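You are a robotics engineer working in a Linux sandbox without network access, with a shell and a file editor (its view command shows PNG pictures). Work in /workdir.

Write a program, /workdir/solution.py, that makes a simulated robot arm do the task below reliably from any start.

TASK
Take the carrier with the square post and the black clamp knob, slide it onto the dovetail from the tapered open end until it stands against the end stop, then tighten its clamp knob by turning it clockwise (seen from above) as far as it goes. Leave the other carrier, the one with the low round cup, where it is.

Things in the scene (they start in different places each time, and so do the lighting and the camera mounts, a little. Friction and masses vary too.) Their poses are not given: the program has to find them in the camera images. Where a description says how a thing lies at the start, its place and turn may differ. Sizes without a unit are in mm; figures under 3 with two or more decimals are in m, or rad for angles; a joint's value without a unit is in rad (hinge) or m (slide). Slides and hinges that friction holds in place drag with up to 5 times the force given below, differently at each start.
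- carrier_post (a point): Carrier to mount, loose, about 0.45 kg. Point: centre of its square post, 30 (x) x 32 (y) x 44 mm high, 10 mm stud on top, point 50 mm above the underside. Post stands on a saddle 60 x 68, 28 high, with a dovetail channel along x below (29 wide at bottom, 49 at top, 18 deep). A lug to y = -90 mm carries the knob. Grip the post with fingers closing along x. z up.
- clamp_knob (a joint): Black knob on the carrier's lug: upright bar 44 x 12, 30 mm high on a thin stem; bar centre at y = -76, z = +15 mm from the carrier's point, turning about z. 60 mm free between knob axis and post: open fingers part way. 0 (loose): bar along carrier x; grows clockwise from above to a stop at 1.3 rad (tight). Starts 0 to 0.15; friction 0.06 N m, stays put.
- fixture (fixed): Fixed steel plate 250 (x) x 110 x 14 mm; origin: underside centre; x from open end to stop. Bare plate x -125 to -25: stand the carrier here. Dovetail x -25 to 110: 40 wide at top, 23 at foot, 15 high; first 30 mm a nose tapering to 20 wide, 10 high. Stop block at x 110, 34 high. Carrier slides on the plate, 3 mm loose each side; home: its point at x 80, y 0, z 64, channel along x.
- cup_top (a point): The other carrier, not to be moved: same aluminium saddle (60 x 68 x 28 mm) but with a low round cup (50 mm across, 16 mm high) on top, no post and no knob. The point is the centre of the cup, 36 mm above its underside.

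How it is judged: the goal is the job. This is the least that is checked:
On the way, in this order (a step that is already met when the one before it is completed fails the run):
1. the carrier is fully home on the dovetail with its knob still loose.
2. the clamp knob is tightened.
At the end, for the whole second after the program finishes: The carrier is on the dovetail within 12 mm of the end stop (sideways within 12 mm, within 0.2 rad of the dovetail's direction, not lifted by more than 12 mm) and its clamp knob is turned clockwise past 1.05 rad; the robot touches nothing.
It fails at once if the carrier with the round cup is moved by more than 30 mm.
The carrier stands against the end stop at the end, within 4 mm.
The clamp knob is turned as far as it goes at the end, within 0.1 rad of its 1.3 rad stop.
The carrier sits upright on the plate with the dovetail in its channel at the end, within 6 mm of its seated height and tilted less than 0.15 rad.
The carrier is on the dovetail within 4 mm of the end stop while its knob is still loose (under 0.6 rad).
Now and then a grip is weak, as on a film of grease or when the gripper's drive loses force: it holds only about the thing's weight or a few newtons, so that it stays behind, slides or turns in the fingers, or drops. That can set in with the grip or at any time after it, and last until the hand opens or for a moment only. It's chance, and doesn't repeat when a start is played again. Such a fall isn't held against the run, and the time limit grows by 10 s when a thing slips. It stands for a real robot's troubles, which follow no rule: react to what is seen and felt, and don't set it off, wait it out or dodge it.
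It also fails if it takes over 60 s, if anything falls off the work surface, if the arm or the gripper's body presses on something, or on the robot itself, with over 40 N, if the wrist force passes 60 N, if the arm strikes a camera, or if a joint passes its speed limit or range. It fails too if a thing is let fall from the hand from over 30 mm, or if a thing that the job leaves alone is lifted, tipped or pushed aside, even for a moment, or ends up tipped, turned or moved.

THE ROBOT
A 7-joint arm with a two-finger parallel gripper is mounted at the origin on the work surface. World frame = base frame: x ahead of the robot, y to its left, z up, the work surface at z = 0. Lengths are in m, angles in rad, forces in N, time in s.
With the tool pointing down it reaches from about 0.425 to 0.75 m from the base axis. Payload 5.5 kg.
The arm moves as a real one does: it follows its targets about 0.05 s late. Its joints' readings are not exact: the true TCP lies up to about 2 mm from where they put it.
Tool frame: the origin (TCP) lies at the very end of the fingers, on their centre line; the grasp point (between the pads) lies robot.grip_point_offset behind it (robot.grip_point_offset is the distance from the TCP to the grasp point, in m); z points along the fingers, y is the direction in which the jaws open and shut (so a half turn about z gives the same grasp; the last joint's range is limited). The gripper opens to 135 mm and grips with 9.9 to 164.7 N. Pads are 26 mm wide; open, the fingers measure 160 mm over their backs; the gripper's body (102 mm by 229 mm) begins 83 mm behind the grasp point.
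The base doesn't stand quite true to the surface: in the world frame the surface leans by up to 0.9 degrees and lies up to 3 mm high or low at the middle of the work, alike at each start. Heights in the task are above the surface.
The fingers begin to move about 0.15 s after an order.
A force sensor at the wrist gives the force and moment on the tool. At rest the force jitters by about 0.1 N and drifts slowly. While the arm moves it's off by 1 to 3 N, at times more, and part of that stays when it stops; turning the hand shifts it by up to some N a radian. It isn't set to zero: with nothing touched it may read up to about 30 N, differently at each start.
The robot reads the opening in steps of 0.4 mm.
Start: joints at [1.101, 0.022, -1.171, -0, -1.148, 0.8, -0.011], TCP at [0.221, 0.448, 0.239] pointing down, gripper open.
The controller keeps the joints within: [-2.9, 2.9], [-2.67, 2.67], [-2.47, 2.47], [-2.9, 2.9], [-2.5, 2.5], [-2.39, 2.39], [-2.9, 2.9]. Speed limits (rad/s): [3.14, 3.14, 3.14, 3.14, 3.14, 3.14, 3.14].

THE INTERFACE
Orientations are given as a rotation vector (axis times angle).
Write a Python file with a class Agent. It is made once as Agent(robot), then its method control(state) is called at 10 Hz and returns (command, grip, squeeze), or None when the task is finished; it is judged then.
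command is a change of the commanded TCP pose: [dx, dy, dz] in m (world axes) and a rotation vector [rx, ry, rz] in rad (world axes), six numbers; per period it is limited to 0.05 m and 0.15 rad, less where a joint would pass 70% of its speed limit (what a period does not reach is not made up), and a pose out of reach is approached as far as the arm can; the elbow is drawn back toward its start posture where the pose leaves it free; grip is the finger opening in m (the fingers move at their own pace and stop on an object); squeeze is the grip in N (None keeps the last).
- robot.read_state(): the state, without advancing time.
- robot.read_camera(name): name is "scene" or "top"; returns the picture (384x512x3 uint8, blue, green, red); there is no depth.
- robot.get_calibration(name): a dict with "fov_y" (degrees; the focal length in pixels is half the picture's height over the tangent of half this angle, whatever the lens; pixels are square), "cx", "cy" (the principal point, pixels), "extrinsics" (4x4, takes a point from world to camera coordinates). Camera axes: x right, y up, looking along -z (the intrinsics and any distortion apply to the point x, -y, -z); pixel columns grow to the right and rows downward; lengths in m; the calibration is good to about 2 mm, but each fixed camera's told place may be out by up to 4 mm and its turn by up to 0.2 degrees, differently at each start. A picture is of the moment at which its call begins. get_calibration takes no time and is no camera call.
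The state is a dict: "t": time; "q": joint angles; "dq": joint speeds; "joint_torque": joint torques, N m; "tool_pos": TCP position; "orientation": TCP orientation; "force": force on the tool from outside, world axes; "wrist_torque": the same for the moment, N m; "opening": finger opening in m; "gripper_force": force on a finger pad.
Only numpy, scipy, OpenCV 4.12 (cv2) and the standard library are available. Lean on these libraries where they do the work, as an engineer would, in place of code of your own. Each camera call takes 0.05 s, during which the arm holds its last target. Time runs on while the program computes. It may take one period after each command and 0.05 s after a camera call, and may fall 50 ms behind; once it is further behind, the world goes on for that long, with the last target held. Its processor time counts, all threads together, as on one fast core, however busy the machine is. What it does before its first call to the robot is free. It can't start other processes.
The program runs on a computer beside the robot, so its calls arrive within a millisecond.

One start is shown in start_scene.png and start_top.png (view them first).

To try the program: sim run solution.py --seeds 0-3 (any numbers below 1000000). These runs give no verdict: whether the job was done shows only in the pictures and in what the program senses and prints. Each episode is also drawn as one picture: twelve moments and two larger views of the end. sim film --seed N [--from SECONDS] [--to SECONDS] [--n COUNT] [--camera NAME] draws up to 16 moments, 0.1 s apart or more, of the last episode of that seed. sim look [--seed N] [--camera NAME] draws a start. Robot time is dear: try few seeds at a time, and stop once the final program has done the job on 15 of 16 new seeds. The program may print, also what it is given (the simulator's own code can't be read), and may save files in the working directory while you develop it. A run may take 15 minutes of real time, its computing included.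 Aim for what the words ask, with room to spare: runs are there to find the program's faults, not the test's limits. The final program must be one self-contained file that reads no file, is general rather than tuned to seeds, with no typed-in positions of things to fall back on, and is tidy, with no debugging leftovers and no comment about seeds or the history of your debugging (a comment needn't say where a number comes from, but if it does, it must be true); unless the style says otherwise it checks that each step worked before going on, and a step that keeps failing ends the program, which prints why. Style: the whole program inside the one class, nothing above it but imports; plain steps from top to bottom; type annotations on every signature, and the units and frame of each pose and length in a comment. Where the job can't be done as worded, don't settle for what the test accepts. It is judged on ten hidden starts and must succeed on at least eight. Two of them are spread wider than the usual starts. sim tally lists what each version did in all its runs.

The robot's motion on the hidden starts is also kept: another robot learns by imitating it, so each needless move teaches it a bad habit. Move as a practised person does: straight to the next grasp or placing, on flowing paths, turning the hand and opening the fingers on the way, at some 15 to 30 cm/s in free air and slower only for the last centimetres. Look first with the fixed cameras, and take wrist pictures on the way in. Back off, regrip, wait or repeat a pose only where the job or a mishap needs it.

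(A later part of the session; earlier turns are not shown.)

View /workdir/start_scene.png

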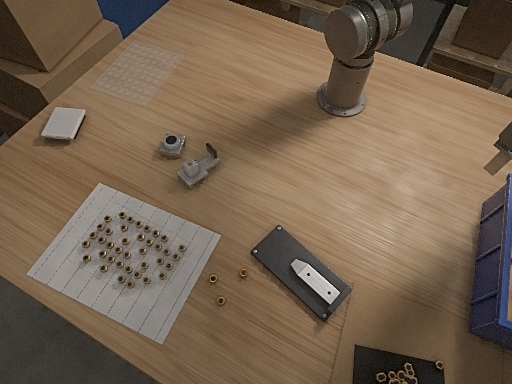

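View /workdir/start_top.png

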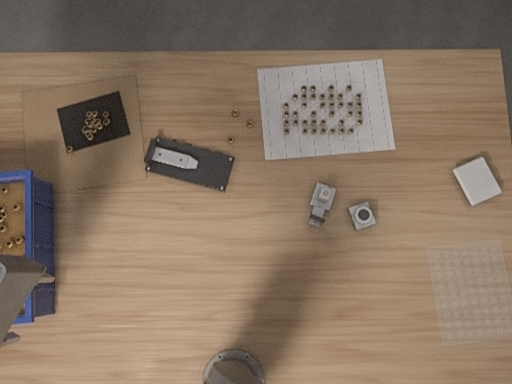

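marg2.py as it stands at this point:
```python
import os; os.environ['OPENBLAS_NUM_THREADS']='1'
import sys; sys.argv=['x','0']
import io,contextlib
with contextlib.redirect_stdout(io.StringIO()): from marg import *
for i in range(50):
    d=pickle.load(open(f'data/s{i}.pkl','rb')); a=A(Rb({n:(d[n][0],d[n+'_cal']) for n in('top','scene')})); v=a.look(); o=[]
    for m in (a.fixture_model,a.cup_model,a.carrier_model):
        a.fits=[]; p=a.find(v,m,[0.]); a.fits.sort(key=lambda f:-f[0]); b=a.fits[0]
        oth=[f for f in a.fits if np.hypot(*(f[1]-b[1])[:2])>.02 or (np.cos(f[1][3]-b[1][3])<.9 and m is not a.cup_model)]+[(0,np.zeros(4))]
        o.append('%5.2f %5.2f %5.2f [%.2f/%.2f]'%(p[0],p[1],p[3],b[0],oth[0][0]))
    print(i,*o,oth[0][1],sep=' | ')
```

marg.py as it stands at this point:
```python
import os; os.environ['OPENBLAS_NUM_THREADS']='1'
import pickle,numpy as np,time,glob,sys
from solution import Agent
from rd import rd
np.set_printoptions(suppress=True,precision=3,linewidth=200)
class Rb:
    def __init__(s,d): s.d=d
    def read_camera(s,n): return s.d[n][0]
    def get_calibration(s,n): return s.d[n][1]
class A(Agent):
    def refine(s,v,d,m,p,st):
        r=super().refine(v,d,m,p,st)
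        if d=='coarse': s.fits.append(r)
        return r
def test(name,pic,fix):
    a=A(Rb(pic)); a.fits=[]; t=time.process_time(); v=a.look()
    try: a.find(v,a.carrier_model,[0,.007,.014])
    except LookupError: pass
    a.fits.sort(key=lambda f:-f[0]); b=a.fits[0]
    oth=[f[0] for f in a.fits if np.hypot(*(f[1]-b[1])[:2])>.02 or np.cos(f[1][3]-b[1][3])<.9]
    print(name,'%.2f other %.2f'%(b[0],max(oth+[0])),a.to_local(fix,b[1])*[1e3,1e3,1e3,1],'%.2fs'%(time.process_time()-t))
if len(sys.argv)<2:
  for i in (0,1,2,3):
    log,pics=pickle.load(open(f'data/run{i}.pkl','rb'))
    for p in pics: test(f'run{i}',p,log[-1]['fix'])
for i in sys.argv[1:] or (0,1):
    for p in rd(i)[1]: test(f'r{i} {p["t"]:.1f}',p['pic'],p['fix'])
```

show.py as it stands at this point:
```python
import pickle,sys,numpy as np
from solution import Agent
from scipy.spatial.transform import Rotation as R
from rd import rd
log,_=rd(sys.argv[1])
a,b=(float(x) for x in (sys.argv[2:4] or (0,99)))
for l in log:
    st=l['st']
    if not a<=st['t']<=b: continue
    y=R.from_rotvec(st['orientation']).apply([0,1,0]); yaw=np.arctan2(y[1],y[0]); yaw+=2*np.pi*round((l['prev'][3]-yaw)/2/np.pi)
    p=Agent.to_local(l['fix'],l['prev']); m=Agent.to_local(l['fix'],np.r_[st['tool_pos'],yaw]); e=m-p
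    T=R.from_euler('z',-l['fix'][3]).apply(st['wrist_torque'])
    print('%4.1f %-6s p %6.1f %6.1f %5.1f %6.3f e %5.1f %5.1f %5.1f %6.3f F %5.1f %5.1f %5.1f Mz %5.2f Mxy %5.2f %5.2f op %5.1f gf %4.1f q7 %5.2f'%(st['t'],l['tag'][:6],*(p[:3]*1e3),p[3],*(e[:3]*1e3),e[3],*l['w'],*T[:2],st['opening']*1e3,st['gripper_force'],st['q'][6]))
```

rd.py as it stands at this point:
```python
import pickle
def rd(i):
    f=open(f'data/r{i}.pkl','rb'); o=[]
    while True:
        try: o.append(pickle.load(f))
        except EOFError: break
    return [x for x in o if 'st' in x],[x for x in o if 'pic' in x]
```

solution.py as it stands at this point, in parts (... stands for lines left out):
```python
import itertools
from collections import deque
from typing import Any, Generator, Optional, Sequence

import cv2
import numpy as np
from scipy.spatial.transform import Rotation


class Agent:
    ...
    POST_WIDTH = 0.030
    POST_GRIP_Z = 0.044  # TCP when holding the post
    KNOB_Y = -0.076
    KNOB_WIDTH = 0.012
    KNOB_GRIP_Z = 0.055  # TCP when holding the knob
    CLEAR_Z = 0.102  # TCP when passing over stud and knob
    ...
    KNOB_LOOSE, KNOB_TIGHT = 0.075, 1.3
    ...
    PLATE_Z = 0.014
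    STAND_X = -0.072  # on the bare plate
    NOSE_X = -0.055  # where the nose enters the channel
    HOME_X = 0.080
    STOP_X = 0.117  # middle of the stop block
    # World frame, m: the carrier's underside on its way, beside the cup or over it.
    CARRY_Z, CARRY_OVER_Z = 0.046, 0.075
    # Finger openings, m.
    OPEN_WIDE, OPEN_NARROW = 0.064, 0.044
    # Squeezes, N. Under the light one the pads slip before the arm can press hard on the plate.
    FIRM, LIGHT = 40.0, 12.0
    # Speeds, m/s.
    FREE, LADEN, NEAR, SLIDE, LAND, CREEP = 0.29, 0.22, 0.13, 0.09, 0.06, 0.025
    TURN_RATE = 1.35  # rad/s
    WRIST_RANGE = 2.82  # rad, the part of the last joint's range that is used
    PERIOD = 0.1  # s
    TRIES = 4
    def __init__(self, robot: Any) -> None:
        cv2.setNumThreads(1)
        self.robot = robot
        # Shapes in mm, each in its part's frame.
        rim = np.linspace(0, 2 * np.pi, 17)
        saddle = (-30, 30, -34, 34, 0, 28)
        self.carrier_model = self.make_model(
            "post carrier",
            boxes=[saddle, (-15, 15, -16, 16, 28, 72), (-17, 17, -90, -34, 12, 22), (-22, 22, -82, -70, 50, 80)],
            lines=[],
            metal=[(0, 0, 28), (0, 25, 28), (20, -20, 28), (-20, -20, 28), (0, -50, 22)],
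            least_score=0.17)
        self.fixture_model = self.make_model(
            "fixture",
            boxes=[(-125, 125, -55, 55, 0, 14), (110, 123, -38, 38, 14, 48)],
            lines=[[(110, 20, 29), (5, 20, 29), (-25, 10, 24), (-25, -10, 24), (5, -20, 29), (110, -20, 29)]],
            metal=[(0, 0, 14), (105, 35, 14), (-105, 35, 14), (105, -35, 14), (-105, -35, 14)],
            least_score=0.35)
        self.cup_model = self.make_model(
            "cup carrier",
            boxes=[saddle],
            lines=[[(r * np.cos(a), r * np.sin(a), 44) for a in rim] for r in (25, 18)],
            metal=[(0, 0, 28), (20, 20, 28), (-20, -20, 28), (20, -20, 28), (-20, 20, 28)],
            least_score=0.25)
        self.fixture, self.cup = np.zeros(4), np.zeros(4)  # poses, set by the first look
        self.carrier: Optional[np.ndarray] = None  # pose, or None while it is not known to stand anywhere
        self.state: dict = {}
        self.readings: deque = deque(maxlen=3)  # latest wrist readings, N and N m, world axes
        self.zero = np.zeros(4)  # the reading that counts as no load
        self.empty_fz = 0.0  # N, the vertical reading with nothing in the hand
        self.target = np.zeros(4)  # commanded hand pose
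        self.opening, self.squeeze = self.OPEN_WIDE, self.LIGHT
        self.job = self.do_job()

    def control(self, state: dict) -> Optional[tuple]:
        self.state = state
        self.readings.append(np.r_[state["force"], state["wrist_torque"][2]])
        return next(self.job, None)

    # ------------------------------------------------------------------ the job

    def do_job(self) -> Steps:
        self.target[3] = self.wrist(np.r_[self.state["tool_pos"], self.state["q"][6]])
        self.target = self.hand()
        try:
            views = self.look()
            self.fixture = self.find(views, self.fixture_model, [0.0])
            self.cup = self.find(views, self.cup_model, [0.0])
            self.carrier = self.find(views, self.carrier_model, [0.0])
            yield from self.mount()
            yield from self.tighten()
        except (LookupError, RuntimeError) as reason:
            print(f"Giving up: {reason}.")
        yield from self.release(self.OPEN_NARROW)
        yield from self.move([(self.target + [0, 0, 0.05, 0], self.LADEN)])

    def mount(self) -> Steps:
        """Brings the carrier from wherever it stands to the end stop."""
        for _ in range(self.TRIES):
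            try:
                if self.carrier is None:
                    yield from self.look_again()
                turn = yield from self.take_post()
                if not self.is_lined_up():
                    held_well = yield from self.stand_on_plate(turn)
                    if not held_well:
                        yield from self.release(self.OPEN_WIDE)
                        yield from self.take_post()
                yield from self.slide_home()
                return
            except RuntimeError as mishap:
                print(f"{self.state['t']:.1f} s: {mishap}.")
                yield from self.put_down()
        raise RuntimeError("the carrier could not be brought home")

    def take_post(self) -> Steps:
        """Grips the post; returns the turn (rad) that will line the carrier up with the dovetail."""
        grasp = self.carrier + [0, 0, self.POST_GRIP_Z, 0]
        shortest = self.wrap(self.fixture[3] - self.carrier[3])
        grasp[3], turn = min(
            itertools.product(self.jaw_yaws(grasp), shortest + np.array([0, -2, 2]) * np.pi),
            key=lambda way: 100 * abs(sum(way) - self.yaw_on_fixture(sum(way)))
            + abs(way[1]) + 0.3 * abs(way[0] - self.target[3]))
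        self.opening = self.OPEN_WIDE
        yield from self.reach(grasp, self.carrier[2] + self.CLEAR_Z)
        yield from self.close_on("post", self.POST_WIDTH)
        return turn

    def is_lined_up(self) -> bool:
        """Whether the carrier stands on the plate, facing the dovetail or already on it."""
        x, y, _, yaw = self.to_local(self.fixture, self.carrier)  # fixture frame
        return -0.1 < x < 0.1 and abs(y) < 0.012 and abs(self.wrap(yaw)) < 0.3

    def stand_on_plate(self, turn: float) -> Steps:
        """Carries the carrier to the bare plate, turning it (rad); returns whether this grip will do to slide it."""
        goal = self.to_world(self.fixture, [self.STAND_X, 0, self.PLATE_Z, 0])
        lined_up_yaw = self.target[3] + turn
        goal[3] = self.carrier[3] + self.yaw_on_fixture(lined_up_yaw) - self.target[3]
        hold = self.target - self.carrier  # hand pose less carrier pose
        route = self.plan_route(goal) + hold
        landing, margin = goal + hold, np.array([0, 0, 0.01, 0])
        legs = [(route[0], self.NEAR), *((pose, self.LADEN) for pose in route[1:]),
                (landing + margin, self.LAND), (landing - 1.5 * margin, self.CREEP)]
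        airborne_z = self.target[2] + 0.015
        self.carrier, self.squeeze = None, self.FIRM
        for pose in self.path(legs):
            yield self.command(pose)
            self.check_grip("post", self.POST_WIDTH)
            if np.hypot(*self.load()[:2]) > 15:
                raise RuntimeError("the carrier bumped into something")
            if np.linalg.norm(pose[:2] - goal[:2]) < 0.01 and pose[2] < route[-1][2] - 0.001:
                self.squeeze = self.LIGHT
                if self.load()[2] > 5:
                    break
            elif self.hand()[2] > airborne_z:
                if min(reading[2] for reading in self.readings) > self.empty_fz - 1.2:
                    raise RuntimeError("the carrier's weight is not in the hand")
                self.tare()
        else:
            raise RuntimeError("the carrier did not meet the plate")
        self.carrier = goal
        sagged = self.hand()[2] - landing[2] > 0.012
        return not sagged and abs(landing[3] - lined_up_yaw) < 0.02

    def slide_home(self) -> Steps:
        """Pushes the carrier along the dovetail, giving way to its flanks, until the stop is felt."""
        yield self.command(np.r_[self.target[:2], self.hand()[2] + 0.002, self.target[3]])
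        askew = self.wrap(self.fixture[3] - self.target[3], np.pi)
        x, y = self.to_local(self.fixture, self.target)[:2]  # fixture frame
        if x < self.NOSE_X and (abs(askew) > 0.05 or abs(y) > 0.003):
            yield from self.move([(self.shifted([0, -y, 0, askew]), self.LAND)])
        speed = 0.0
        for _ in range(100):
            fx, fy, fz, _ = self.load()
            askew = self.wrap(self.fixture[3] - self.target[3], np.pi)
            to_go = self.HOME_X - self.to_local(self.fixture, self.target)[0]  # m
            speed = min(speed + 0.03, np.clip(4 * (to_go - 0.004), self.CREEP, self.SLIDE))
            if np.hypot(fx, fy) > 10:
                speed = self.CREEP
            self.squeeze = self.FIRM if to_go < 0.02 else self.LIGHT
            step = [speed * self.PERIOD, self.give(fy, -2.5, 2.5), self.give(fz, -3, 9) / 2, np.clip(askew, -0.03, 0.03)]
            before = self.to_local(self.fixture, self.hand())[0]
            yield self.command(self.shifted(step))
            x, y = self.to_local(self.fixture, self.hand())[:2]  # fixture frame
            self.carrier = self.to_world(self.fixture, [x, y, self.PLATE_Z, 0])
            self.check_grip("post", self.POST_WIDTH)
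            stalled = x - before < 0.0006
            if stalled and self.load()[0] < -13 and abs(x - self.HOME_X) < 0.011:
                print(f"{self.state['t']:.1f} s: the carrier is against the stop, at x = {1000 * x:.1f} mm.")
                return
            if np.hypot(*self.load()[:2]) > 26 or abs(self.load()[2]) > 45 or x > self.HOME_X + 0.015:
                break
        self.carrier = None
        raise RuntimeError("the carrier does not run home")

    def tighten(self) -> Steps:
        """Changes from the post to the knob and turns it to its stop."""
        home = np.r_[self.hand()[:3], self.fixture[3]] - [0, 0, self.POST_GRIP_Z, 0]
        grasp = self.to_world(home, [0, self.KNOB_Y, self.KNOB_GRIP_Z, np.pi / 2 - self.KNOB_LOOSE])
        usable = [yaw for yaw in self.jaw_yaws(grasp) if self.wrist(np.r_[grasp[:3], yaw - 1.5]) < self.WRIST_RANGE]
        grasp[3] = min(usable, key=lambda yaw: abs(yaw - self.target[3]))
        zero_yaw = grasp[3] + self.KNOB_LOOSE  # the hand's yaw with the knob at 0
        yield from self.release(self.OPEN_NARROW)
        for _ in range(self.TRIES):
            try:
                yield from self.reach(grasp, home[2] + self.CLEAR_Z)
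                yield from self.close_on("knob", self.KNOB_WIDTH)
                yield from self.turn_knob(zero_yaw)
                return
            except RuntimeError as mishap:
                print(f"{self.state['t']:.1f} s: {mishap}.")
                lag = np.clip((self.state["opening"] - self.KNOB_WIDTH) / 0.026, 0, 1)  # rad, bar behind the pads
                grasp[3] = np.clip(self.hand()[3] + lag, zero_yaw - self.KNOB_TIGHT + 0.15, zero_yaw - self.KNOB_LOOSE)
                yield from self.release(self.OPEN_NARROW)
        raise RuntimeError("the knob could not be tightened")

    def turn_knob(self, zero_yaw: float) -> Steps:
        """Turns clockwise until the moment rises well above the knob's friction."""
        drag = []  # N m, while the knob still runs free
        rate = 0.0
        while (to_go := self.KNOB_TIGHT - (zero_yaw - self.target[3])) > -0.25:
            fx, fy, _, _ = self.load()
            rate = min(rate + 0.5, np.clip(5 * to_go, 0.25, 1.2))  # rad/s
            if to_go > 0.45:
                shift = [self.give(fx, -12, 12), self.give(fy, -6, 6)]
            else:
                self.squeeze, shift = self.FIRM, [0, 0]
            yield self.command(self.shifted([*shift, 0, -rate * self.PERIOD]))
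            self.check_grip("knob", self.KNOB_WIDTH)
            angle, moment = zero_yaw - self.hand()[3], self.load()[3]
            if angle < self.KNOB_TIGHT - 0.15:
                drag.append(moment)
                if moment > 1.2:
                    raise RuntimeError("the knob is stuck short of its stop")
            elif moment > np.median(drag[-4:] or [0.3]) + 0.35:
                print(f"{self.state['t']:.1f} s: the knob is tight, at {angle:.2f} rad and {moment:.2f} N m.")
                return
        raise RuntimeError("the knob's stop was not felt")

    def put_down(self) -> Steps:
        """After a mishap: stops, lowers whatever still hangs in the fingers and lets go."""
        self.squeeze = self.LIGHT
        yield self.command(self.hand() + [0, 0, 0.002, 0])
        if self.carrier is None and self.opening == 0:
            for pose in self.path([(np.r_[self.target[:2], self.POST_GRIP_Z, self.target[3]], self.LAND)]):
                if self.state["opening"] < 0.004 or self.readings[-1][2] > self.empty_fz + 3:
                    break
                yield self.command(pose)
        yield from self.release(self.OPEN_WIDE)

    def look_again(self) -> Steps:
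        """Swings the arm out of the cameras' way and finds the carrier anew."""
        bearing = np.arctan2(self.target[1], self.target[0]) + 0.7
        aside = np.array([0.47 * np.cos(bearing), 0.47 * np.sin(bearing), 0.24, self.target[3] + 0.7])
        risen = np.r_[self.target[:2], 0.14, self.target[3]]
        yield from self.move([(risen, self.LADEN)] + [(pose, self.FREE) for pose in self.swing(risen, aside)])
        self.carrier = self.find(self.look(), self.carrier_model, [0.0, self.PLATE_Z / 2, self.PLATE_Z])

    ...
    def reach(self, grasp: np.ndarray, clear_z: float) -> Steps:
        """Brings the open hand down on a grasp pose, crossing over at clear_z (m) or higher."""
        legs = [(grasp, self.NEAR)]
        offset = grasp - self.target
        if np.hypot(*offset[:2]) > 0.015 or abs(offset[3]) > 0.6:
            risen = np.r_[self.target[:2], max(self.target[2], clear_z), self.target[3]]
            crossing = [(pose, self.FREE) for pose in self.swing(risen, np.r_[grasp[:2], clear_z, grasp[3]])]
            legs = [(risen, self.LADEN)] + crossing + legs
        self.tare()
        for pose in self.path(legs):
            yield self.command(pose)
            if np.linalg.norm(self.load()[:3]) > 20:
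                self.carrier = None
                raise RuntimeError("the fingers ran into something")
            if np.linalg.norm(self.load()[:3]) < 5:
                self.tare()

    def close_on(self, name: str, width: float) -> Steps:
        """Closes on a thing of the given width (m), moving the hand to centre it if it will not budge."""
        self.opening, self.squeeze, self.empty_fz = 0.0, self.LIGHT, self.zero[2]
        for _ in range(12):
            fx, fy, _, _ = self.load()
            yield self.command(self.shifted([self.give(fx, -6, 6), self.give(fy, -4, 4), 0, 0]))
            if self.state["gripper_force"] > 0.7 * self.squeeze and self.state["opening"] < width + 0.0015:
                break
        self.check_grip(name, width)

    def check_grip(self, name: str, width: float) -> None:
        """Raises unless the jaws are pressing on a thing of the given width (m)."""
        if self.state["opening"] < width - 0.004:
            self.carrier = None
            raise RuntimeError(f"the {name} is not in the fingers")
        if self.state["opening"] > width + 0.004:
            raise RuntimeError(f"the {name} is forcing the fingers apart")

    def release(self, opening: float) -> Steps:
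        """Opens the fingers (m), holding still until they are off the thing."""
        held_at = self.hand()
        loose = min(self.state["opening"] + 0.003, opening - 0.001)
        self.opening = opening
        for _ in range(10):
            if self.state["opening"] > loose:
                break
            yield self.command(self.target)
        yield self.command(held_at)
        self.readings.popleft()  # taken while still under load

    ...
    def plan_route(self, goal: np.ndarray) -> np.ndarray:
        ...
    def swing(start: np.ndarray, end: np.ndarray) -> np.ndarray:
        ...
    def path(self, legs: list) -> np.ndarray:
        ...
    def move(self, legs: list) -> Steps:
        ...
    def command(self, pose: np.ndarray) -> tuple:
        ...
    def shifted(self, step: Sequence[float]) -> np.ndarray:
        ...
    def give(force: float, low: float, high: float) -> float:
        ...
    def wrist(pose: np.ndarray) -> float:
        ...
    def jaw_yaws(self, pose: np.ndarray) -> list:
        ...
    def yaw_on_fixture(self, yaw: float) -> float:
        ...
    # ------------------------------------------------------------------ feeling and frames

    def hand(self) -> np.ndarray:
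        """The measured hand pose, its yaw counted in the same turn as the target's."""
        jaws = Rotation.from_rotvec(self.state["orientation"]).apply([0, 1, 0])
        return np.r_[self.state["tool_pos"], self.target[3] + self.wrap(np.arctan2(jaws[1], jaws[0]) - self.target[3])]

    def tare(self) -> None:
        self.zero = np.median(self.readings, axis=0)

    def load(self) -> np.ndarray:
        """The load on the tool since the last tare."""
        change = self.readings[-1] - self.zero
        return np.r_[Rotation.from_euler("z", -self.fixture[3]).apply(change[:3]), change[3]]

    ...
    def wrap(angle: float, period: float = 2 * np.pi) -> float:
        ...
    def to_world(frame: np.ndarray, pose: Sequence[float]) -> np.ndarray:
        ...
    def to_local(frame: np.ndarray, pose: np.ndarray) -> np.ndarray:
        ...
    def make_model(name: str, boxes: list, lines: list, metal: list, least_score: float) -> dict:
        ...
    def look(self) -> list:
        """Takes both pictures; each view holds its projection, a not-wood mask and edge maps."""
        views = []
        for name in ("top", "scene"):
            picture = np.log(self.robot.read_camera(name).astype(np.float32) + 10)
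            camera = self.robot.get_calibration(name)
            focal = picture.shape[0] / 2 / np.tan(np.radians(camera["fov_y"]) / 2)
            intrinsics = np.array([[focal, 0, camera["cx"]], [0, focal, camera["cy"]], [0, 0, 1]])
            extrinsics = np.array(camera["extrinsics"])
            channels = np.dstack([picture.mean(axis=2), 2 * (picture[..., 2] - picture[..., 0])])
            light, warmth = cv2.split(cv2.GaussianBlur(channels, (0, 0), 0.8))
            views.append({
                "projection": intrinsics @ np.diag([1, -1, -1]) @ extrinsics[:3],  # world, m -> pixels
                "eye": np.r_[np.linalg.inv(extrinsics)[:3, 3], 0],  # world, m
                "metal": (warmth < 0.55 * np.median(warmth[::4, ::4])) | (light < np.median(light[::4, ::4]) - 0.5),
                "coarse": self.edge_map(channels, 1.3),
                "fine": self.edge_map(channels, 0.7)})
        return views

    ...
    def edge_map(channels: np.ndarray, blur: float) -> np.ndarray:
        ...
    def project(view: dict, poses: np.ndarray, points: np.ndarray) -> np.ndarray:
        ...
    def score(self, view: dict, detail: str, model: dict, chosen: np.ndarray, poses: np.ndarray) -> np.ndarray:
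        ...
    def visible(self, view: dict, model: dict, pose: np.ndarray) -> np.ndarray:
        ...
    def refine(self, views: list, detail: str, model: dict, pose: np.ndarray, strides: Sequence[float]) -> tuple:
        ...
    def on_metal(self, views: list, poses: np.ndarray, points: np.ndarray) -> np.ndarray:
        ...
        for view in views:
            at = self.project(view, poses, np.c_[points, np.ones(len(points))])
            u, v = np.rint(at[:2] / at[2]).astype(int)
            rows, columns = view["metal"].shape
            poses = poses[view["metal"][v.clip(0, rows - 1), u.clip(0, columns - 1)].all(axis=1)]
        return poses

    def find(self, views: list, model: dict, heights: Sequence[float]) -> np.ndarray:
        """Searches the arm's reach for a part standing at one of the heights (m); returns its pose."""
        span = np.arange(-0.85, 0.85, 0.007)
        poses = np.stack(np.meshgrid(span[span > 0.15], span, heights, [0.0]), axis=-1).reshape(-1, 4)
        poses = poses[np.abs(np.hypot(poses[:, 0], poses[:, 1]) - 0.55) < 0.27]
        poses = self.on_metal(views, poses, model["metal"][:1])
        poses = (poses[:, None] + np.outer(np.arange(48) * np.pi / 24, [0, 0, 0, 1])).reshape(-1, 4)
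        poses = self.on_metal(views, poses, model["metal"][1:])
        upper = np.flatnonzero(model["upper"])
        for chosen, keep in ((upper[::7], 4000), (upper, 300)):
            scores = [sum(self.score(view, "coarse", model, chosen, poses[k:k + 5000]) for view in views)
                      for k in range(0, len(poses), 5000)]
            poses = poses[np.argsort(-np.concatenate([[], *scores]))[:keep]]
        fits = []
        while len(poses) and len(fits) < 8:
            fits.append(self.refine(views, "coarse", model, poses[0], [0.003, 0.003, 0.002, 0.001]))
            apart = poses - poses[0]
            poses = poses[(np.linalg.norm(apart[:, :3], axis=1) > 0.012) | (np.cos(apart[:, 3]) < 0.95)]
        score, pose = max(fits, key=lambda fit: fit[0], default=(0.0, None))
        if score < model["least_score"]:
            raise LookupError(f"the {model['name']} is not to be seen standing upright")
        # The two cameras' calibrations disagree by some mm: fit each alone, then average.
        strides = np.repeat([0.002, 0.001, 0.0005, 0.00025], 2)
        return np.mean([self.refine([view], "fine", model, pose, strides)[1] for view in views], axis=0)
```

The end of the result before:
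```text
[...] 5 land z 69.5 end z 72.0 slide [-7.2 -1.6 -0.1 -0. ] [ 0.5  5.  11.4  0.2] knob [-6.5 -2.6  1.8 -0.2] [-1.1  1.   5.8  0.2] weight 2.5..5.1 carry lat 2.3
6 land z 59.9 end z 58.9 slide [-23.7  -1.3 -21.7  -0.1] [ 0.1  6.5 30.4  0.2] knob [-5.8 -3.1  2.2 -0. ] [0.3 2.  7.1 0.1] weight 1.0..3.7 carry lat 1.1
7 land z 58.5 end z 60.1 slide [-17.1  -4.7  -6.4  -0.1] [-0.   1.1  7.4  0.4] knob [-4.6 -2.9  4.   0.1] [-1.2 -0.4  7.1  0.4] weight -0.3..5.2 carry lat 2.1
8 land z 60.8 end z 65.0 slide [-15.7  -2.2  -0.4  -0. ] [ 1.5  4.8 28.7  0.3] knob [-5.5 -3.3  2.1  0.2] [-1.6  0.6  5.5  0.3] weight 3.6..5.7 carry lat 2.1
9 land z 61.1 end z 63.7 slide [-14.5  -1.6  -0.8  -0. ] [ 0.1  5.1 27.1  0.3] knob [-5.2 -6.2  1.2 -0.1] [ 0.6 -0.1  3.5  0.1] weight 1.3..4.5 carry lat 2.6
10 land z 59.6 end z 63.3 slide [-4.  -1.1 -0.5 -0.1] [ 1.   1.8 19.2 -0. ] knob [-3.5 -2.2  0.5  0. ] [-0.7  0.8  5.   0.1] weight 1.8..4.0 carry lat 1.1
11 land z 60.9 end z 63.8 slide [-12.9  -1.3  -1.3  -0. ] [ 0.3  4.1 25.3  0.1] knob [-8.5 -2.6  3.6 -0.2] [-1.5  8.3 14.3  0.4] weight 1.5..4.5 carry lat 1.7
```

```bash
cd /workdir; python3 - <<'E'
s=open('solution.py').read()
def rep(a,b):
    global s
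    assert s.count(a)==1,a
    s=s.replace(a,b)
rep('''            elif self.hand()[2] > airborne_z:
                if min(reading[2] for reading in self.readings) > self.empty_fz - 1.2:
                    raise RuntimeError("the carrier's weight is not in the hand")
                self.tare()
''','''            else:
                self.tare()
''')
rep("        airborne_z = self.target[2] + 0.015\n","")
rep("        self.empty_fz = 0.0  # N, the vertical reading with nothing in the hand\n","")
rep("self.opening, self.squeeze, self.empty_fz = 0.0, self.LIGHT, self.zero[2]","self.opening, self.squeeze = 0.0, self.LIGHT")
rep('''            for pose in self.path([(np.r_[self.target[:2], self.POST_GRIP_Z, self.target[3]], self.LAND)]):
                if self.state["opening"] < 0.004 or self.readings[-1][2] > self.empty_fz + 3:
''','''            floor = np.r_[self.target[:2], self.POST_GRIP_Z + self.PLATE_Z / 2, self.target[3]]
            for pose in self.path([(floor, self.LAND)]):
                if self.state["opening"] < 0.004 or self.load()[2] > 5:
''')
a=s.index("    def slide_home"); b=s.index("    def tighten")
s=s[:a]+'''    def slide_home(self) -> Steps:
        """Pushes the carrier along the dovetail, giving way to its flanks, until the stop is felt."""
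        yield self.command(np.r_[self.target[:2], self.hand()[2] + 0.0015, self.target[3]])  # ease off the plate
        x, y, _, yaw = self.to_local(self.fixture, self.target)  # fixture frame, as x and y below
        askew = self.wrap(-yaw, np.pi)
        if x < self.NOSE_X and (abs(askew) > 0.05 or abs(y) > 0.003):
            yield from self.move([(self.shifted([0, -y, 0, askew]), self.LAND)])
        speed = 0.0
        for _ in range(80):
            fx, fy, fz, _ = self.load()
            to_go = self.HOME_X - self.to_local(self.fixture, self.target)[0]  # m
            limit = self.CREEP if np.hypot(fx, fy) > 10 else np.clip(4 * (to_go - 0.004), self.CREEP, self.SLIDE)
            speed = min(speed + 0.03, limit)
            self.squeeze = self.FIRM if to_go < 0.02 else self.LIGHT
            # The joints stick, so a target left far above the hand would later wedge the carrier upward.
            rise = min(self.give(fz, -3, 12), max(self.hand()[2] + 0.0025 - self.target[2], 0))
            turn = np.clip(self.wrap(self.fixture[3] - self.target[3], np.pi), -0.03, 0.03)
            yield self.command(self.shifted([speed * self.PERIOD, self.give(fy, -2.5, 2.5), rise, turn]))
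            last_x, (x, y, _, _) = x, self.to_local(self.fixture, self.hand())
            self.carrier = self.to_world(self.fixture, [x, y, self.PLATE_Z, 0])
            self.check_grip("post", self.POST_WIDTH)
            fx, fy, fz, _ = self.load()
            blocked = fx < -22 or (fx < -13 and x - last_x < 0.0006)
            if blocked and fz > -12 and abs(x - self.HOME_X) < 0.011:
                print(f"{self.state['t']:.1f} s: the carrier is against the stop, at x = {1000 * x:.1f} mm.")
                return
            if np.hypot(fx, fy) > 24 or abs(fz) > 45 or x > self.HOME_X + 0.015:
                break
        if not self.NOSE_X + 0.04 < x < self.HOME_X + 0.011:
            self.carrier = None
        raise RuntimeError("the carrier does not run home")

'''+s[b:]
rep('''        home = np.r_[self.hand()[:3], self.fixture[3]] - [0, 0, self.POST_GRIP_Z, 0]
        grasp = self.to_world(home,''','''        home = self.carrier
        grasp = self.to_world(home,''')
rep('''            if angle < self.KNOB_TIGHT - 0.15:
                drag.append(moment)
                if moment > 1.2:
                    raise RuntimeError("the knob is stuck short of its stop")
            elif moment > np.median(drag[-4:] or [0.3]) + 0.35:
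                print(f"{self.state['t']:.1f} s: the knob is tight, at {angle:.2f} rad and {moment:.2f} N m.")
                return
''','''            if angle < self.KNOB_TIGHT - 0.12:
                drag.append(moment)
            if angle > self.KNOB_TIGHT - 0.07 and moment > np.median(drag[-4:] or [0.3]) + 0.35:
                print(f"{self.state['t']:.1f} s: the knob is tight, at {angle:.2f} rad and {moment:.2f} N m.")
                return
            if moment > 1.4:
                raise RuntimeError("the knob is stuck short of its stop")
''')
rep('''            views.append({''','''            not_wood = (warmth < 0.6 * np.median(warmth[::4, ::4])) | (light < np.median(light[::4, ::4]) - 0.5)
            views.append({''')
rep('''(warmth < 0.55 * np.median(warmth[::4, ::4])) | (light < np.median(light[::4, ::4]) - 0.5),''','''cv2.dilate(np.uint8(not_wood), np.ones((3, 3))),''')
open('solution.py','w').write(s)
E
sed -i 's/efz=s.empty_fz,//' mk.sh
cat > force2.py <<'E'
    CARRY_Z=0.028
    def meddle(s,c,tag):
        n=getattr(s,'n',0)
        x=s.to_local(s.fixture,s.hand())[0]
        if not hasattr(s,'at'): s.at=[-.175,-.16,-.145,-.24][int(s.cup[0]*1e4)%4]
        if tag=='stand_on_plate' and (n or (x>s.at and s.hand()[2]>.06)) and n<2:
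            s.n=n+1
            if n==0: print('drop at',x,s.state['t'])
            return c[0],.04,c[2]
        return c
E
bash mk.sh force2.py; sim run dev.py --seeds 28-33 | grep -v drawn; python3 marg2.py | awk -F'|' '{print $4}' | tr -d '[]' | awk '{split($4,a,"/"); print a[1]-a[2], a[1]}' | sort -n | head -3
```

```text
seed 28: ran (26.89 s, 1.79 s of it while the program computed)
  peaks (forces smoothed over 0.04 s; joint_speed as a share of its limit): {'wrist_N': 27.85, 'joint_speed': 0.46}
  printed:
    log 12
    drop at -0.22849214082215188 7.8083
    8.0 s: the post is forcing the fingers apart.
    17.7 s: the carrier is against the stop, at x = 76.1 mm.
    21.9 s: the knob is tight, at 1.33 rad and 0.96 N m.
    done at 22.8417
    final carrier in fixture [80.5  4.4  7.   7.6] cup moved [0. 0.]
seed 29: ran (25.92 s, 1.52 s of it while the program computed)
  peaks (forces smoothed over 0.04 s; joint_speed as a share of its limit): {'wrist_N': 18.76, 'joint_speed': 0.41}
  printed:
    log 13
    drop at -0.16780737586865285 7.5
    7.7 s: the post is forcing the fingers apart.
    16.8 s: the carrier is against the stop, at x = 80.8 mm.
    21.1 s: the knob is tight, at 1.31 rad and 0.73 N m.
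    done at 22.0
    final carrier in fixture [78.8  2.8 14.  45.9] cup moved [0. 0.]
seed 30: ran (22.95 s, 1.75 s of it while the program computed)
  peaks (forces smoothed over 0.04 s; joint_speed as a share of its limit): {'wrist_N': 22.43, 'joint_speed': 0.45}
  printed:
    log 14
    drop at -0.1533510297768549 4.9083
    5.1 s: the post is forcing the fingers apart.
    13.9 s: the carrier is against the stop, at x = 80.0 mm.
    18.1 s: the knob is tight, at 1.30 rad and 0.67 N m.
    done at 19.0
    final carrier in fixture [80.   2.6 14.  10.8] cup moved [ 0.1 -0.1]
seed 31: ran (32.79 s, 3.39 s of it while the program computed)
  peaks (forces smoothed over 0.04 s; joint_speed as a share of its limit): {'wrist_N': 31.71, 'joint_speed': 0.4}
  printed:
    log 15
    drop at -0.16805486835764252 7.4167
    7.6 s: the post is forcing the fingers apart.
    15.2 s: the carrier bumped into something.
    21.6 s: the post is not in the fingers.
    27.4 s: the carrier bumped into something.
    Giving up: the carrier could not be brought home.
    done at 28.775
    final carrier in fixture [-146.8   51.1   14.  -417.3] cup moved [-0.1  0. ]
seed 32: ran (24.43 s, 1.93 s of it while the program computed)
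  peaks (forces smoothed over 0.04 s; joint_speed as a share of its limit): {'wrist_N': 21.62, 'joint_speed': 0.44}
  printed:
    log 16
    drop at -0.1579802611524316 5.7083
    5.9 s: the post is forcing the fingers apart.
    15.1 s: the carrier is against the stop, at x = 77.1 mm.
    19.3 s: the knob is tight, at 1.31 rad and 0.61 N m.
    done at 20.2083
    final carrier in fixture [   87.9     0.     14.  -1557.6] cup moved [-0.6 -0.4]
seed 33: ran (26.28 s, 1.48 s of it while the program computed)
  peaks (forces smoothed over 0.04 s; joint_speed as a share of its limit): {'wrist_N': 23.94, 'joint_speed': 0.44}
  printed:
    log 17
    drop at -0.14119538144191693 7.2417
    7.4 s: the post is forcing the fingers apart.
    16.9 s: the carrier is against the stop, at x = 80.2 mm.
    21.2 s: the knob is tight, at 1.33 rad and 0.77 N m.
    done at 22.1083
    final carrier in fixture [ 78.9   1.4  14.  -16.2] cup moved [0.1 0.1]
6 run
0.07 0.26
0.07 0.26
0.09 0.25
```

```bash
cd /workdir; python3 marg.py 12 13 14 15 16 17; python3 show.py 15 13.5 15.8; python3 - <<'E'
import cv2,numpy as np
from rd import rd
from solution import Agent
class Rb:
    def __init__(s,d): s.d=d
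    def read_camera(s,n): return s.d[n][0]
    def get_calibration(s,n): return s.d[n][1]
cols=[]
for i,k in ((13,1),(14,1),(16,1),(17,1),(15,1),(15,2),(15,3)):
    p=rd(i)[1][k]; a=Agent(Rb(p['pic'])); V=a.look(); pose=a.find(V,a.carrier_model,[0,.007,.014]); o=[]; m=a.carrier_model
    for v,n in zip(V,('top','scene')):
        h=a.project(v,pose[None],np.array([[0,-.03,.04,1]]))[:,0,0]; c=np.round(h[:2]/h[2])
        im=cv2.resize(cv2.getRectSubPix(p['pic'][n][0],(71,71),tuple(map(float,c))),None,fx=4,fy=4,interpolation=cv2.INTER_CUBIC)
        q=a.project(v,pose[None],m['points'][a.visible(v,m,pose)])[:,0]
        for u in (q[:2]/q[2]).T: cv2.circle(im,tuple(int(t) for t in (u-c+35.5)*4),0,(0,255,0),-1)
        o.append(im)
    cols.append(np.vstack(o))
cv2.imwrite('z.png',np.hstack(cols))
E
```

View /workdir/z.png

```text
r12 0.0 0.37 other 0.18 [-588.812 -104.419    0.      -0.572] 0.69s
r12 10.8 0.35 other 0.12 [-167.992 -160.38     0.      -0.277] 0.59s
r12 24.7 0.18 other 0.17 [79.7    2.352  7.     0.051] 0.55s
r12 24.7 0.18 other 0.17 [79.7    2.352  7.     0.035] 0.59s
r13 0.0 0.30 other 0.16 [-471.925  -38.391    0.       3.055] 0.66s
r13 10.2 0.25 other 0.15 [-141.846  -36.858    0.      -0.496] 0.67s
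r13 23.9 0.23 other 0.20 [78.932  1.64  14.     0.044] 0.50s
r13 23.9 0.23 other 0.20 [78.791  2.63  14.     0.044] 0.58s
r14 0.0 0.33 other 0.14 [-282.114  -23.512    0.      -0.629] 0.60s
r14 7.6 0.37 other 0.21 [-109.269    4.944   14.      -0.103] 0.57s
r14 20.7 0.23 other 0.15 [79.939  3.446 14.     0.009] 0.52s
r14 20.7 0.23 other 0.15 [79.939  3.446 14.     0.025] 0.68s
r15 0.0 0.34 other 0.23 [-429.955   60.433    0.       2.271] 0.48s
r15 10.1 0.36 other 0.21 [-148.107   72.662   14.      -0.77 ] 0.72s
r15 17.8 0.35 other 0.20 [-137.943   61.813   14.      -0.706] 0.67s
r15 23.9 0.32 other 0.18 [-153.821   53.574   14.      -0.411] 0.75s
r15 30.5 0.33 other 0.18 [-145.777   50.694   14.      -0.444] 0.67s
r15 30.5 0.33 other 0.18 [-146.777   50.679   14.      -0.428] 0.66s
r16 0.0 0.31 other 0.13 [-281.673  131.824    7.       0.697] 0.64s
r16 8.4 0.29 other 0.14 [-118.945   30.609   14.       0.154] 0.72s
r16 22.2 0.19 other 0.19 [87.344  1.453 14.    -1.531] 0.59s
r16 22.2 0.20 other 0.18 [87.344  1.453 14.    -1.531] 0.70s
r17 0.0 0.33 other 0.15 [-466.601   20.76     0.       3.747] 0.41s
r17 10.2 0.36 other 0.19 [-101.036  -11.435   14.      -0.166] 0.70s
r17 24.2 0.21 other 0.19 [78.243 -0.253 14.    -0.018] 0.48s
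r17 24.2 0.21 other 0.20 [78.098  0.737 14.    -0.018] 0.47s
13.5 reach  p -115.2   72.0 128.3 -0.400 e   8.4   4.8   2.5  0.066 F   0.0  -0.2   0.6 Mz -0.00 Mxy  0.05  0.02 op  64.1 gf  0.0 q7  0.37
13.6 reach  p -127.3   72.0 123.7 -0.535 e   8.6   4.6   2.5  0.066 F  -0.1  -0.0   0.3 Mz -0.02 Mxy  0.04  0.02 op  64.1 gf  0.0 q7  0.48
13.7 reach  p -137.5   72.2 117.8 -0.649 e   7.7   4.4   3.3  0.057 F  -0.4  -0.3  -0.6 Mz -0.00 Mxy  0.06  0.03 op  64.1 gf  0.0 q7  0.58
13.8 reach  p -144.2   72.4 109.5 -0.724 e   6.2   4.2   5.0  0.040 F   0.0  -0.1   0.0 Mz  0.00 Mxy  0.06  0.03 op  64.1 gf  0.0 q7  0.65
13.9 reach  p -147.4   72.5  98.7 -0.759 e   4.6   3.8   7.2  0.021 F  -0.4   0.7   0.5 Mz -0.00 Mxy  0.07  0.04 op  64.1 gf  0.0 q7  0.69
14.0 reach  p -147.9   72.5  86.0 -0.764 e   3.0   2.2   8.9  0.007 F   0.6   0.4   0.0 Mz -0.00 Mxy  0.07  0.02 op  64.1 gf  0.0 q7  0.71
14.1 reach  p -147.9   72.5  73.9 -0.764 e   2.0   0.5   8.6  0.003 F   0.0  -0.2  -0.0 Mz -0.01 Mxy  0.06  0.03 op  64.1 gf  0.0 q7  0.71
14.2 reach  p -147.9   72.5  64.9 -0.764 e   1.4   0.4   6.1  0.002 F  -0.0   0.0  -0.6 Mz  0.00 Mxy  0.09  0.02 op  64.1 gf  0.0 q7  0.71
14.3 reach  p -147.9   72.5  59.7 -0.764 e   0.9   0.4   3.5  0.001 F   0.0   0.0   0.0 Mz  0.00 Mxy  0.08  0.03 op  64.1 gf  0.0 q7  0.71
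14.4 close_ p -147.9   72.5  58.0 -0.764 e   0.6   0.2   1.6  0.000 F   0.2   0.0   0.0 Mz -0.01 Mxy  0.09  0.02 op  64.1 gf  0.0 q7  0.71
14.5 close_ p -147.9   72.5  58.0 -0.764 e   0.4   0.0   0.8 -0.000 F   0.3   0.3   0.2 Mz -0.00 Mxy  0.09  0.01 op  64.1 gf  0.0 q7  0.71
14.6 close_ p -147.9   72.5  58.0 -0.764 e   0.3  -0.2   0.8 -0.000 F   0.5  -0.0   0.2 Mz -0.00 Mxy  0.08  0.02 op  59.6 gf  0.0 q7  0.71
14.7 close_ p -147.9   72.5  58.0 -0.764 e   0.3  -0.4   0.8 -0.000 F   0.5   0.0   0.2 Mz -0.00 Mxy  0.10  0.02 op  42.2 gf  0.0 q7  0.71
14.8 stand_ p -147.9   72.5  58.0 -0.764 e   0.3  -0.5   0.7 -0.000 F   0.4   0.4   2.4 Mz  0.00 Mxy  0.28 -0.02 op  30.2 gf 11.9 q7  0.71
14.9 stand_ p -147.9   72.5  60.6 -0.764 e   0.3  -0.5  -1.9 -0.000 F   0.0   0.0   0.0 Mz  0.00 Mxy  0.17 -0.02 op  29.8 gf 39.8 q7  0.71
15.0 stand_ p -145.4   70.2  64.7 -0.739 e  -2.2   0.8  -5.1 -0.018 F  -1.6  -1.6  -7.1 Mz -0.02 Mxy -0.03  0.19 op  29.8 gf 39.8 q7  0.70
15.1 stand_ p -139.0   64.1  68.9 -0.675 e  -5.0   3.9  -4.9 -0.036 F  -0.0   0.3   0.0 Mz  0.00 Mxy  0.30  0.03 op  29.8 gf 39.8 q7  0.66
15.2 put_do p -128.6   54.1  71.8 -0.570 e  -8.2   6.6  -4.1 -0.057 F -16.1   5.0   3.5 Mz -0.32 Mxy  1.36  5.26 op  29.8 gf 40.4 q7  0.60
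15.3 put_do p -136.8   60.7  69.7 -0.627 e   2.2  -4.1  -1.1  0.024 F   2.6  -3.7   1.5 Mz  0.05 Mxy -0.38 -0.44 op  30.5 gf 11.6 q7  0.58
15.4 put_do p -136.8   60.7  68.5 -0.627 e   0.0  -1.5  -0.7  0.001 F   1.2  -0.0   0.2 Mz -0.00 Mxy  0.17 -0.14 op  30.5 gf 11.7 q7  0.60
15.5 put_do p -136.8   60.7  65.5 -0.627 e   0.0   0.3   0.8  0.001 F   0.8   0.9   0.5 Mz -0.00 Mxy  0.26 -0.07 op  30.5 gf 11.7 q7  0.60
15.6 releas p -136.8   60.7  60.7 -0.627 e   0.0   0.9   2.2  0.001 F  -1.4   2.8  12.5 Mz -0.01 Mxy  0.68  0.45 op  30.5 gf 11.9 q7  0.60
15.7 releas p -136.8   60.7  60.7 -0.627 e  -0.0   1.4   0.7  0.000 F  -6.1   0.9  13.3 Mz -0.09 Mxy  0.55  1.72 op  30.2 gf 12.2 q7  0.60
```

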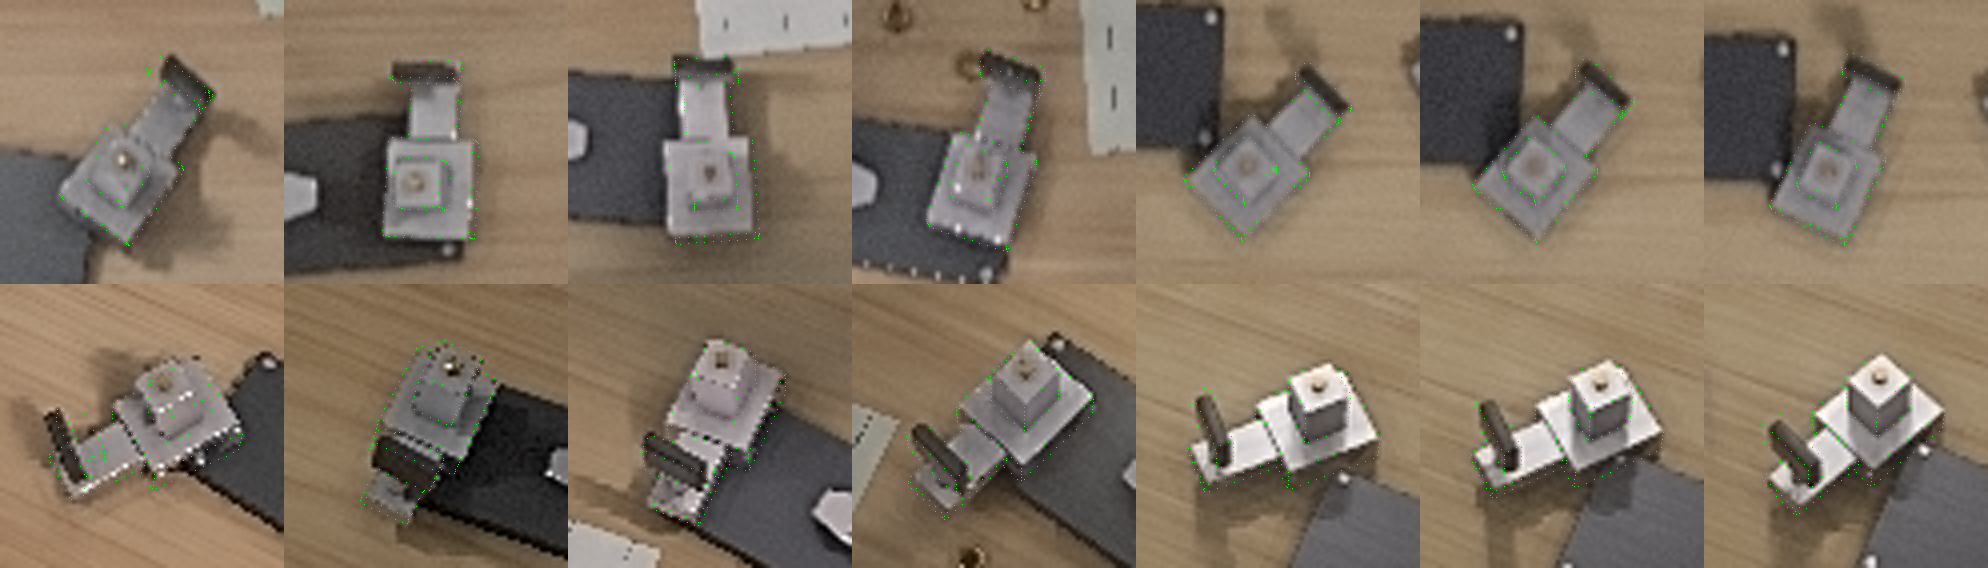

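```bash
cd /workdir; python3 - <<'E'
s=open('solution.py').read()
def rep(a,b):
    global s
    assert s.count(a)==1,a
    s=s.replace(a,b)
rep('''            self.fixture = self.find(views, self.fixture_model, [0.0])
            self.cup = self.find(views, self.cup_model, [0.0])
            self.carrier = self.find(views, self.carrier_model, [0.0])
''','''            self.fixture = self.find(views, self.fixture_model)
            self.cup = self.find(views, self.cup_model)
            self.carrier = self.find(views, self.carrier_model)
''')
rep('''        except (LookupError, RuntimeError) as reason:
            print(f"Giving up: {reason}.")
        yield from self.release(self.OPEN_NARROW)
''','''        except RuntimeError as reason:
            print(f"Giving up: {reason}.")
''')
rep('''    def do_job(self) -> Steps:
        self.target[3] = self.wrist(np.r_[self.state["tool_pos"], self.state["q"][6]])
''','''    def do_job(self) -> Steps:
        """Look, mount the carrier, tighten the knob, lift the hand clear."""
        self.target[3] = self.wrist(np.r_[self.state["tool_pos"], 0]) - self.state["q"][6]
''')
rep('''        grasp[3], turn = min(
            itertools.product(self.jaw_yaws(grasp), shortest + np.array([0, -2, 2]) * np.pi),
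            key=lambda way: 100 * abs(sum(way) - self.yaw_on_fixture(sum(way)))
            + abs(way[1]) + 0.3 * abs(way[0] - self.target[3]))
''','''        ways = []
        for yaw, turn in itertools.product(self.jaw_yaws(grasp), shortest + np.array([0, -2, 2]) * np.pi):
            beyond_range = abs(yaw + turn - self.yaw_on_fixture(yaw + turn))
            ways.append((100 * beyond_range + abs(turn) + 0.3 * abs(yaw - self.target[3]), yaw, turn))
        _, grasp[3], turn = min(ways)
''')
rep('''        """Carries the carrier to the bare plate, turning it (rad); returns whether this grip will do to slide it."""
''','''        """Stands the carrier on the bare plate, turning it (rad) on the way as far as the wrist allows.

        Returns False if it needs a new grip: the wrist ran out of range, or the post sagged in the fingers.
        """
''')
rep('''        home = self.carrier
''','''        home = self.carrier  # where the stop was felt
''')
rep('''        grasp[3] = min(usable, key=lambda yaw: abs(yaw - self.target[3]))
''','''        grasp[3] = usable[np.argmin(np.abs(np.subtract(usable, self.target[3])))]
''')
rep('''                yield from self.turn_knob(zero_yaw)
                return
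''','''                yield from self.turn_knob(zero_yaw)
                yield from self.release(self.OPEN_NARROW)
                return
''')
rep('''                lag = np.clip((self.state["opening"] - self.KNOB_WIDTH) / 0.026, 0, 1)  # rad, bar behind the pads
                grasp[3] = np.clip(self.hand()[3] + lag, zero_yaw - self.KNOB_TIGHT + 0.15, zero_yaw - self.KNOB_LOOSE)
''','''                lag = max(self.state["opening"] - self.KNOB_WIDTH, 0) / self.PAD_WIDTH  # rad, bar behind the pads
                angle = np.clip(zero_yaw - self.hand()[3] - lag, self.KNOB_LOOSE, self.KNOB_TIGHT - 0.2)
                grasp[3] = zero_yaw - angle
''')
rep('''    # Finger openings, m.
    OPEN_WIDE, OPEN_NARROW = 0.064, 0.044
''','''    # Fingers, m.
    OPEN_WIDE, OPEN_NARROW, PAD_WIDTH = 0.064, 0.044, 0.026
''')
rep('''        """Turns clockwise until the moment rises well above the knob's friction."""''','''        """Turns clockwise until the moment rises well above the knob's friction; zero_yaw is in rad."""''')
rep('''        bearing = np.arctan2(self.target[1], self.target[0]) + 0.7
        aside = np.array([0.47 * np.cos(bearing), 0.47 * np.sin(bearing), 0.24, self.target[3] + 0.7])
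        risen = np.r_[self.target[:2], 0.14, self.target[3]]
''','''        bearing = np.arctan2(self.target[1], self.target[0])
        sweep = min(0.7, 1.3 - bearing)  # rad about the base
        risen = np.r_[self.target[:2], max(self.target[2], 0.14), self.target[3]]
        aside = np.array([0.47 * np.cos(bearing + sweep), 0.47 * np.sin(bearing + sweep), 0.24, risen[3] + sweep])
''')
rep("self.find(self.look(), self.carrier_model, [0.0, self.PLATE_Z / 2, self.PLATE_Z])","self.find(self.look(), self.carrier_model, may_be_on_plate=True)")
rep("        for _ in range(12):\n","        for _ in range(9):\n")
rep('''            raise RuntimeError(f"the {name} is forcing the fingers apart")
''','''            raise RuntimeError(f"the {name} is forcing the fingers apart")
        if self.state["gripper_force"] < self.LIGHT / 2:
            raise RuntimeError(f"the grip on the {name} has lost its force")
''')
rep("        self.readings.popleft()  # taken while still under load\n","")
rep('''    def find(self, views: list, model: dict, heights: Sequence[float]) -> np.ndarray:
        """Searches the arm's reach for a part standing at one of the heights (m); returns its pose."""''','''    def ground(self, poses: np.ndarray) -> np.ndarray:
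        """The height (m) at which a carrier stands at each pose: on the table, the plate or leaning on its edge."""
        local = Rotation.from_euler("z", -self.fixture[3]).apply((poses - self.fixture)[:, :3])  # fixture frame
        outside = np.max(np.abs(local[:, :2]) - self.fixture_model["bounds"][0, :2, 1], axis=1)
        return np.interp(outside, [0, 0.03], [self.PLATE_Z, 0])

    def find(self, views: list, model: dict, may_be_on_plate: bool = False) -> np.ndarray:
        """Searches the arm's reach for a part standing upright; returns its pose."""''')
rep("span, heights, [0.0])","span, [0.0], [0.0])")
rep('''        poses = self.on_metal(views, poses, model["metal"][:1])
''','''        if may_be_on_plate:
            poses[:, 2] = self.ground(poses)
        poses = self.on_metal(views, poses, model["metal"][:1])
''')
rep('''        score, pose = max(fits, key=lambda fit: fit[0], default=(0.0, None))
        if score < model["least_score"]:
            raise LookupError(''','''        score, pose = max(fits, key=itemgetter(0), default=(0.0, None))
        if score < model["least_score"]:
            raise RuntimeError(''')
rep("from typing","from operator import itemgetter\nfrom typing")
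rep('''    def tare(self) -> None:
''','''    def tare(self) -> None:
        """Counts the present wrist reading as no load."""
''')
rep('''    def control(self, state: dict) -> Optional[tuple]:
''','''    def control(self, state: dict) -> Optional[tuple]:
        """Takes the job one period further."""
''')
rep("        span = np.arange(-0.85, 0.85, 0.007)\n","        span = np.arange(-0.85, 0.85, 0.007)  # world x and y, m\n")
open('solution.py','w').write(s)
s=open('mk.sh').read()
a=s.index("        try:\n            yield from s.look_again()"); b=s.index("    def meddle")
s=s[:a]+'''        try: yield from s.look_again()
        except RuntimeError as e: pass
        V=s.look(); m=s.make_model('c',[(-30,30,-34,34,0,28),(-15,15,-16,16,28,72),(-17,17,-90,-34,12,22)],[],[(0,0,0)],0)
        p=s.refine(V,'coarse',m,s.to_world(s.fixture,[.078,0,.014,0]),[.002,.002,.001])
        q=np.mean([s.refine([v],'fine',m,p[1],[.001,.001,.0005,.0005,.00025])[1] for v in V],0)
        print('final carrier in fixture %.2f'%p[0], (s.to_local(s.fixture,q)*1000).round(1), 'cup moved',((s.find(V,s.cup_model)-s.cup)[:2]*1000).round(1))
'''+s[b:]
open('mk.sh','w').write(s)
E
for s in 14 15 17 18 19; do sim look --seed $s --camera top; done; ls pics | tail -8
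```

```text
picture: /workdir/pics/look_1.png
picture: /workdir/pics/look_2.png
picture: /workdir/pics/look_3.png
picture: /workdir/pics/look_4.png
picture: /workdir/pics/look_5.png
film_74_31.png
film_74_32.png
film_74_33.png
look_1.png
look_2.png
look_3.png
look_4.png
look_5.png
```

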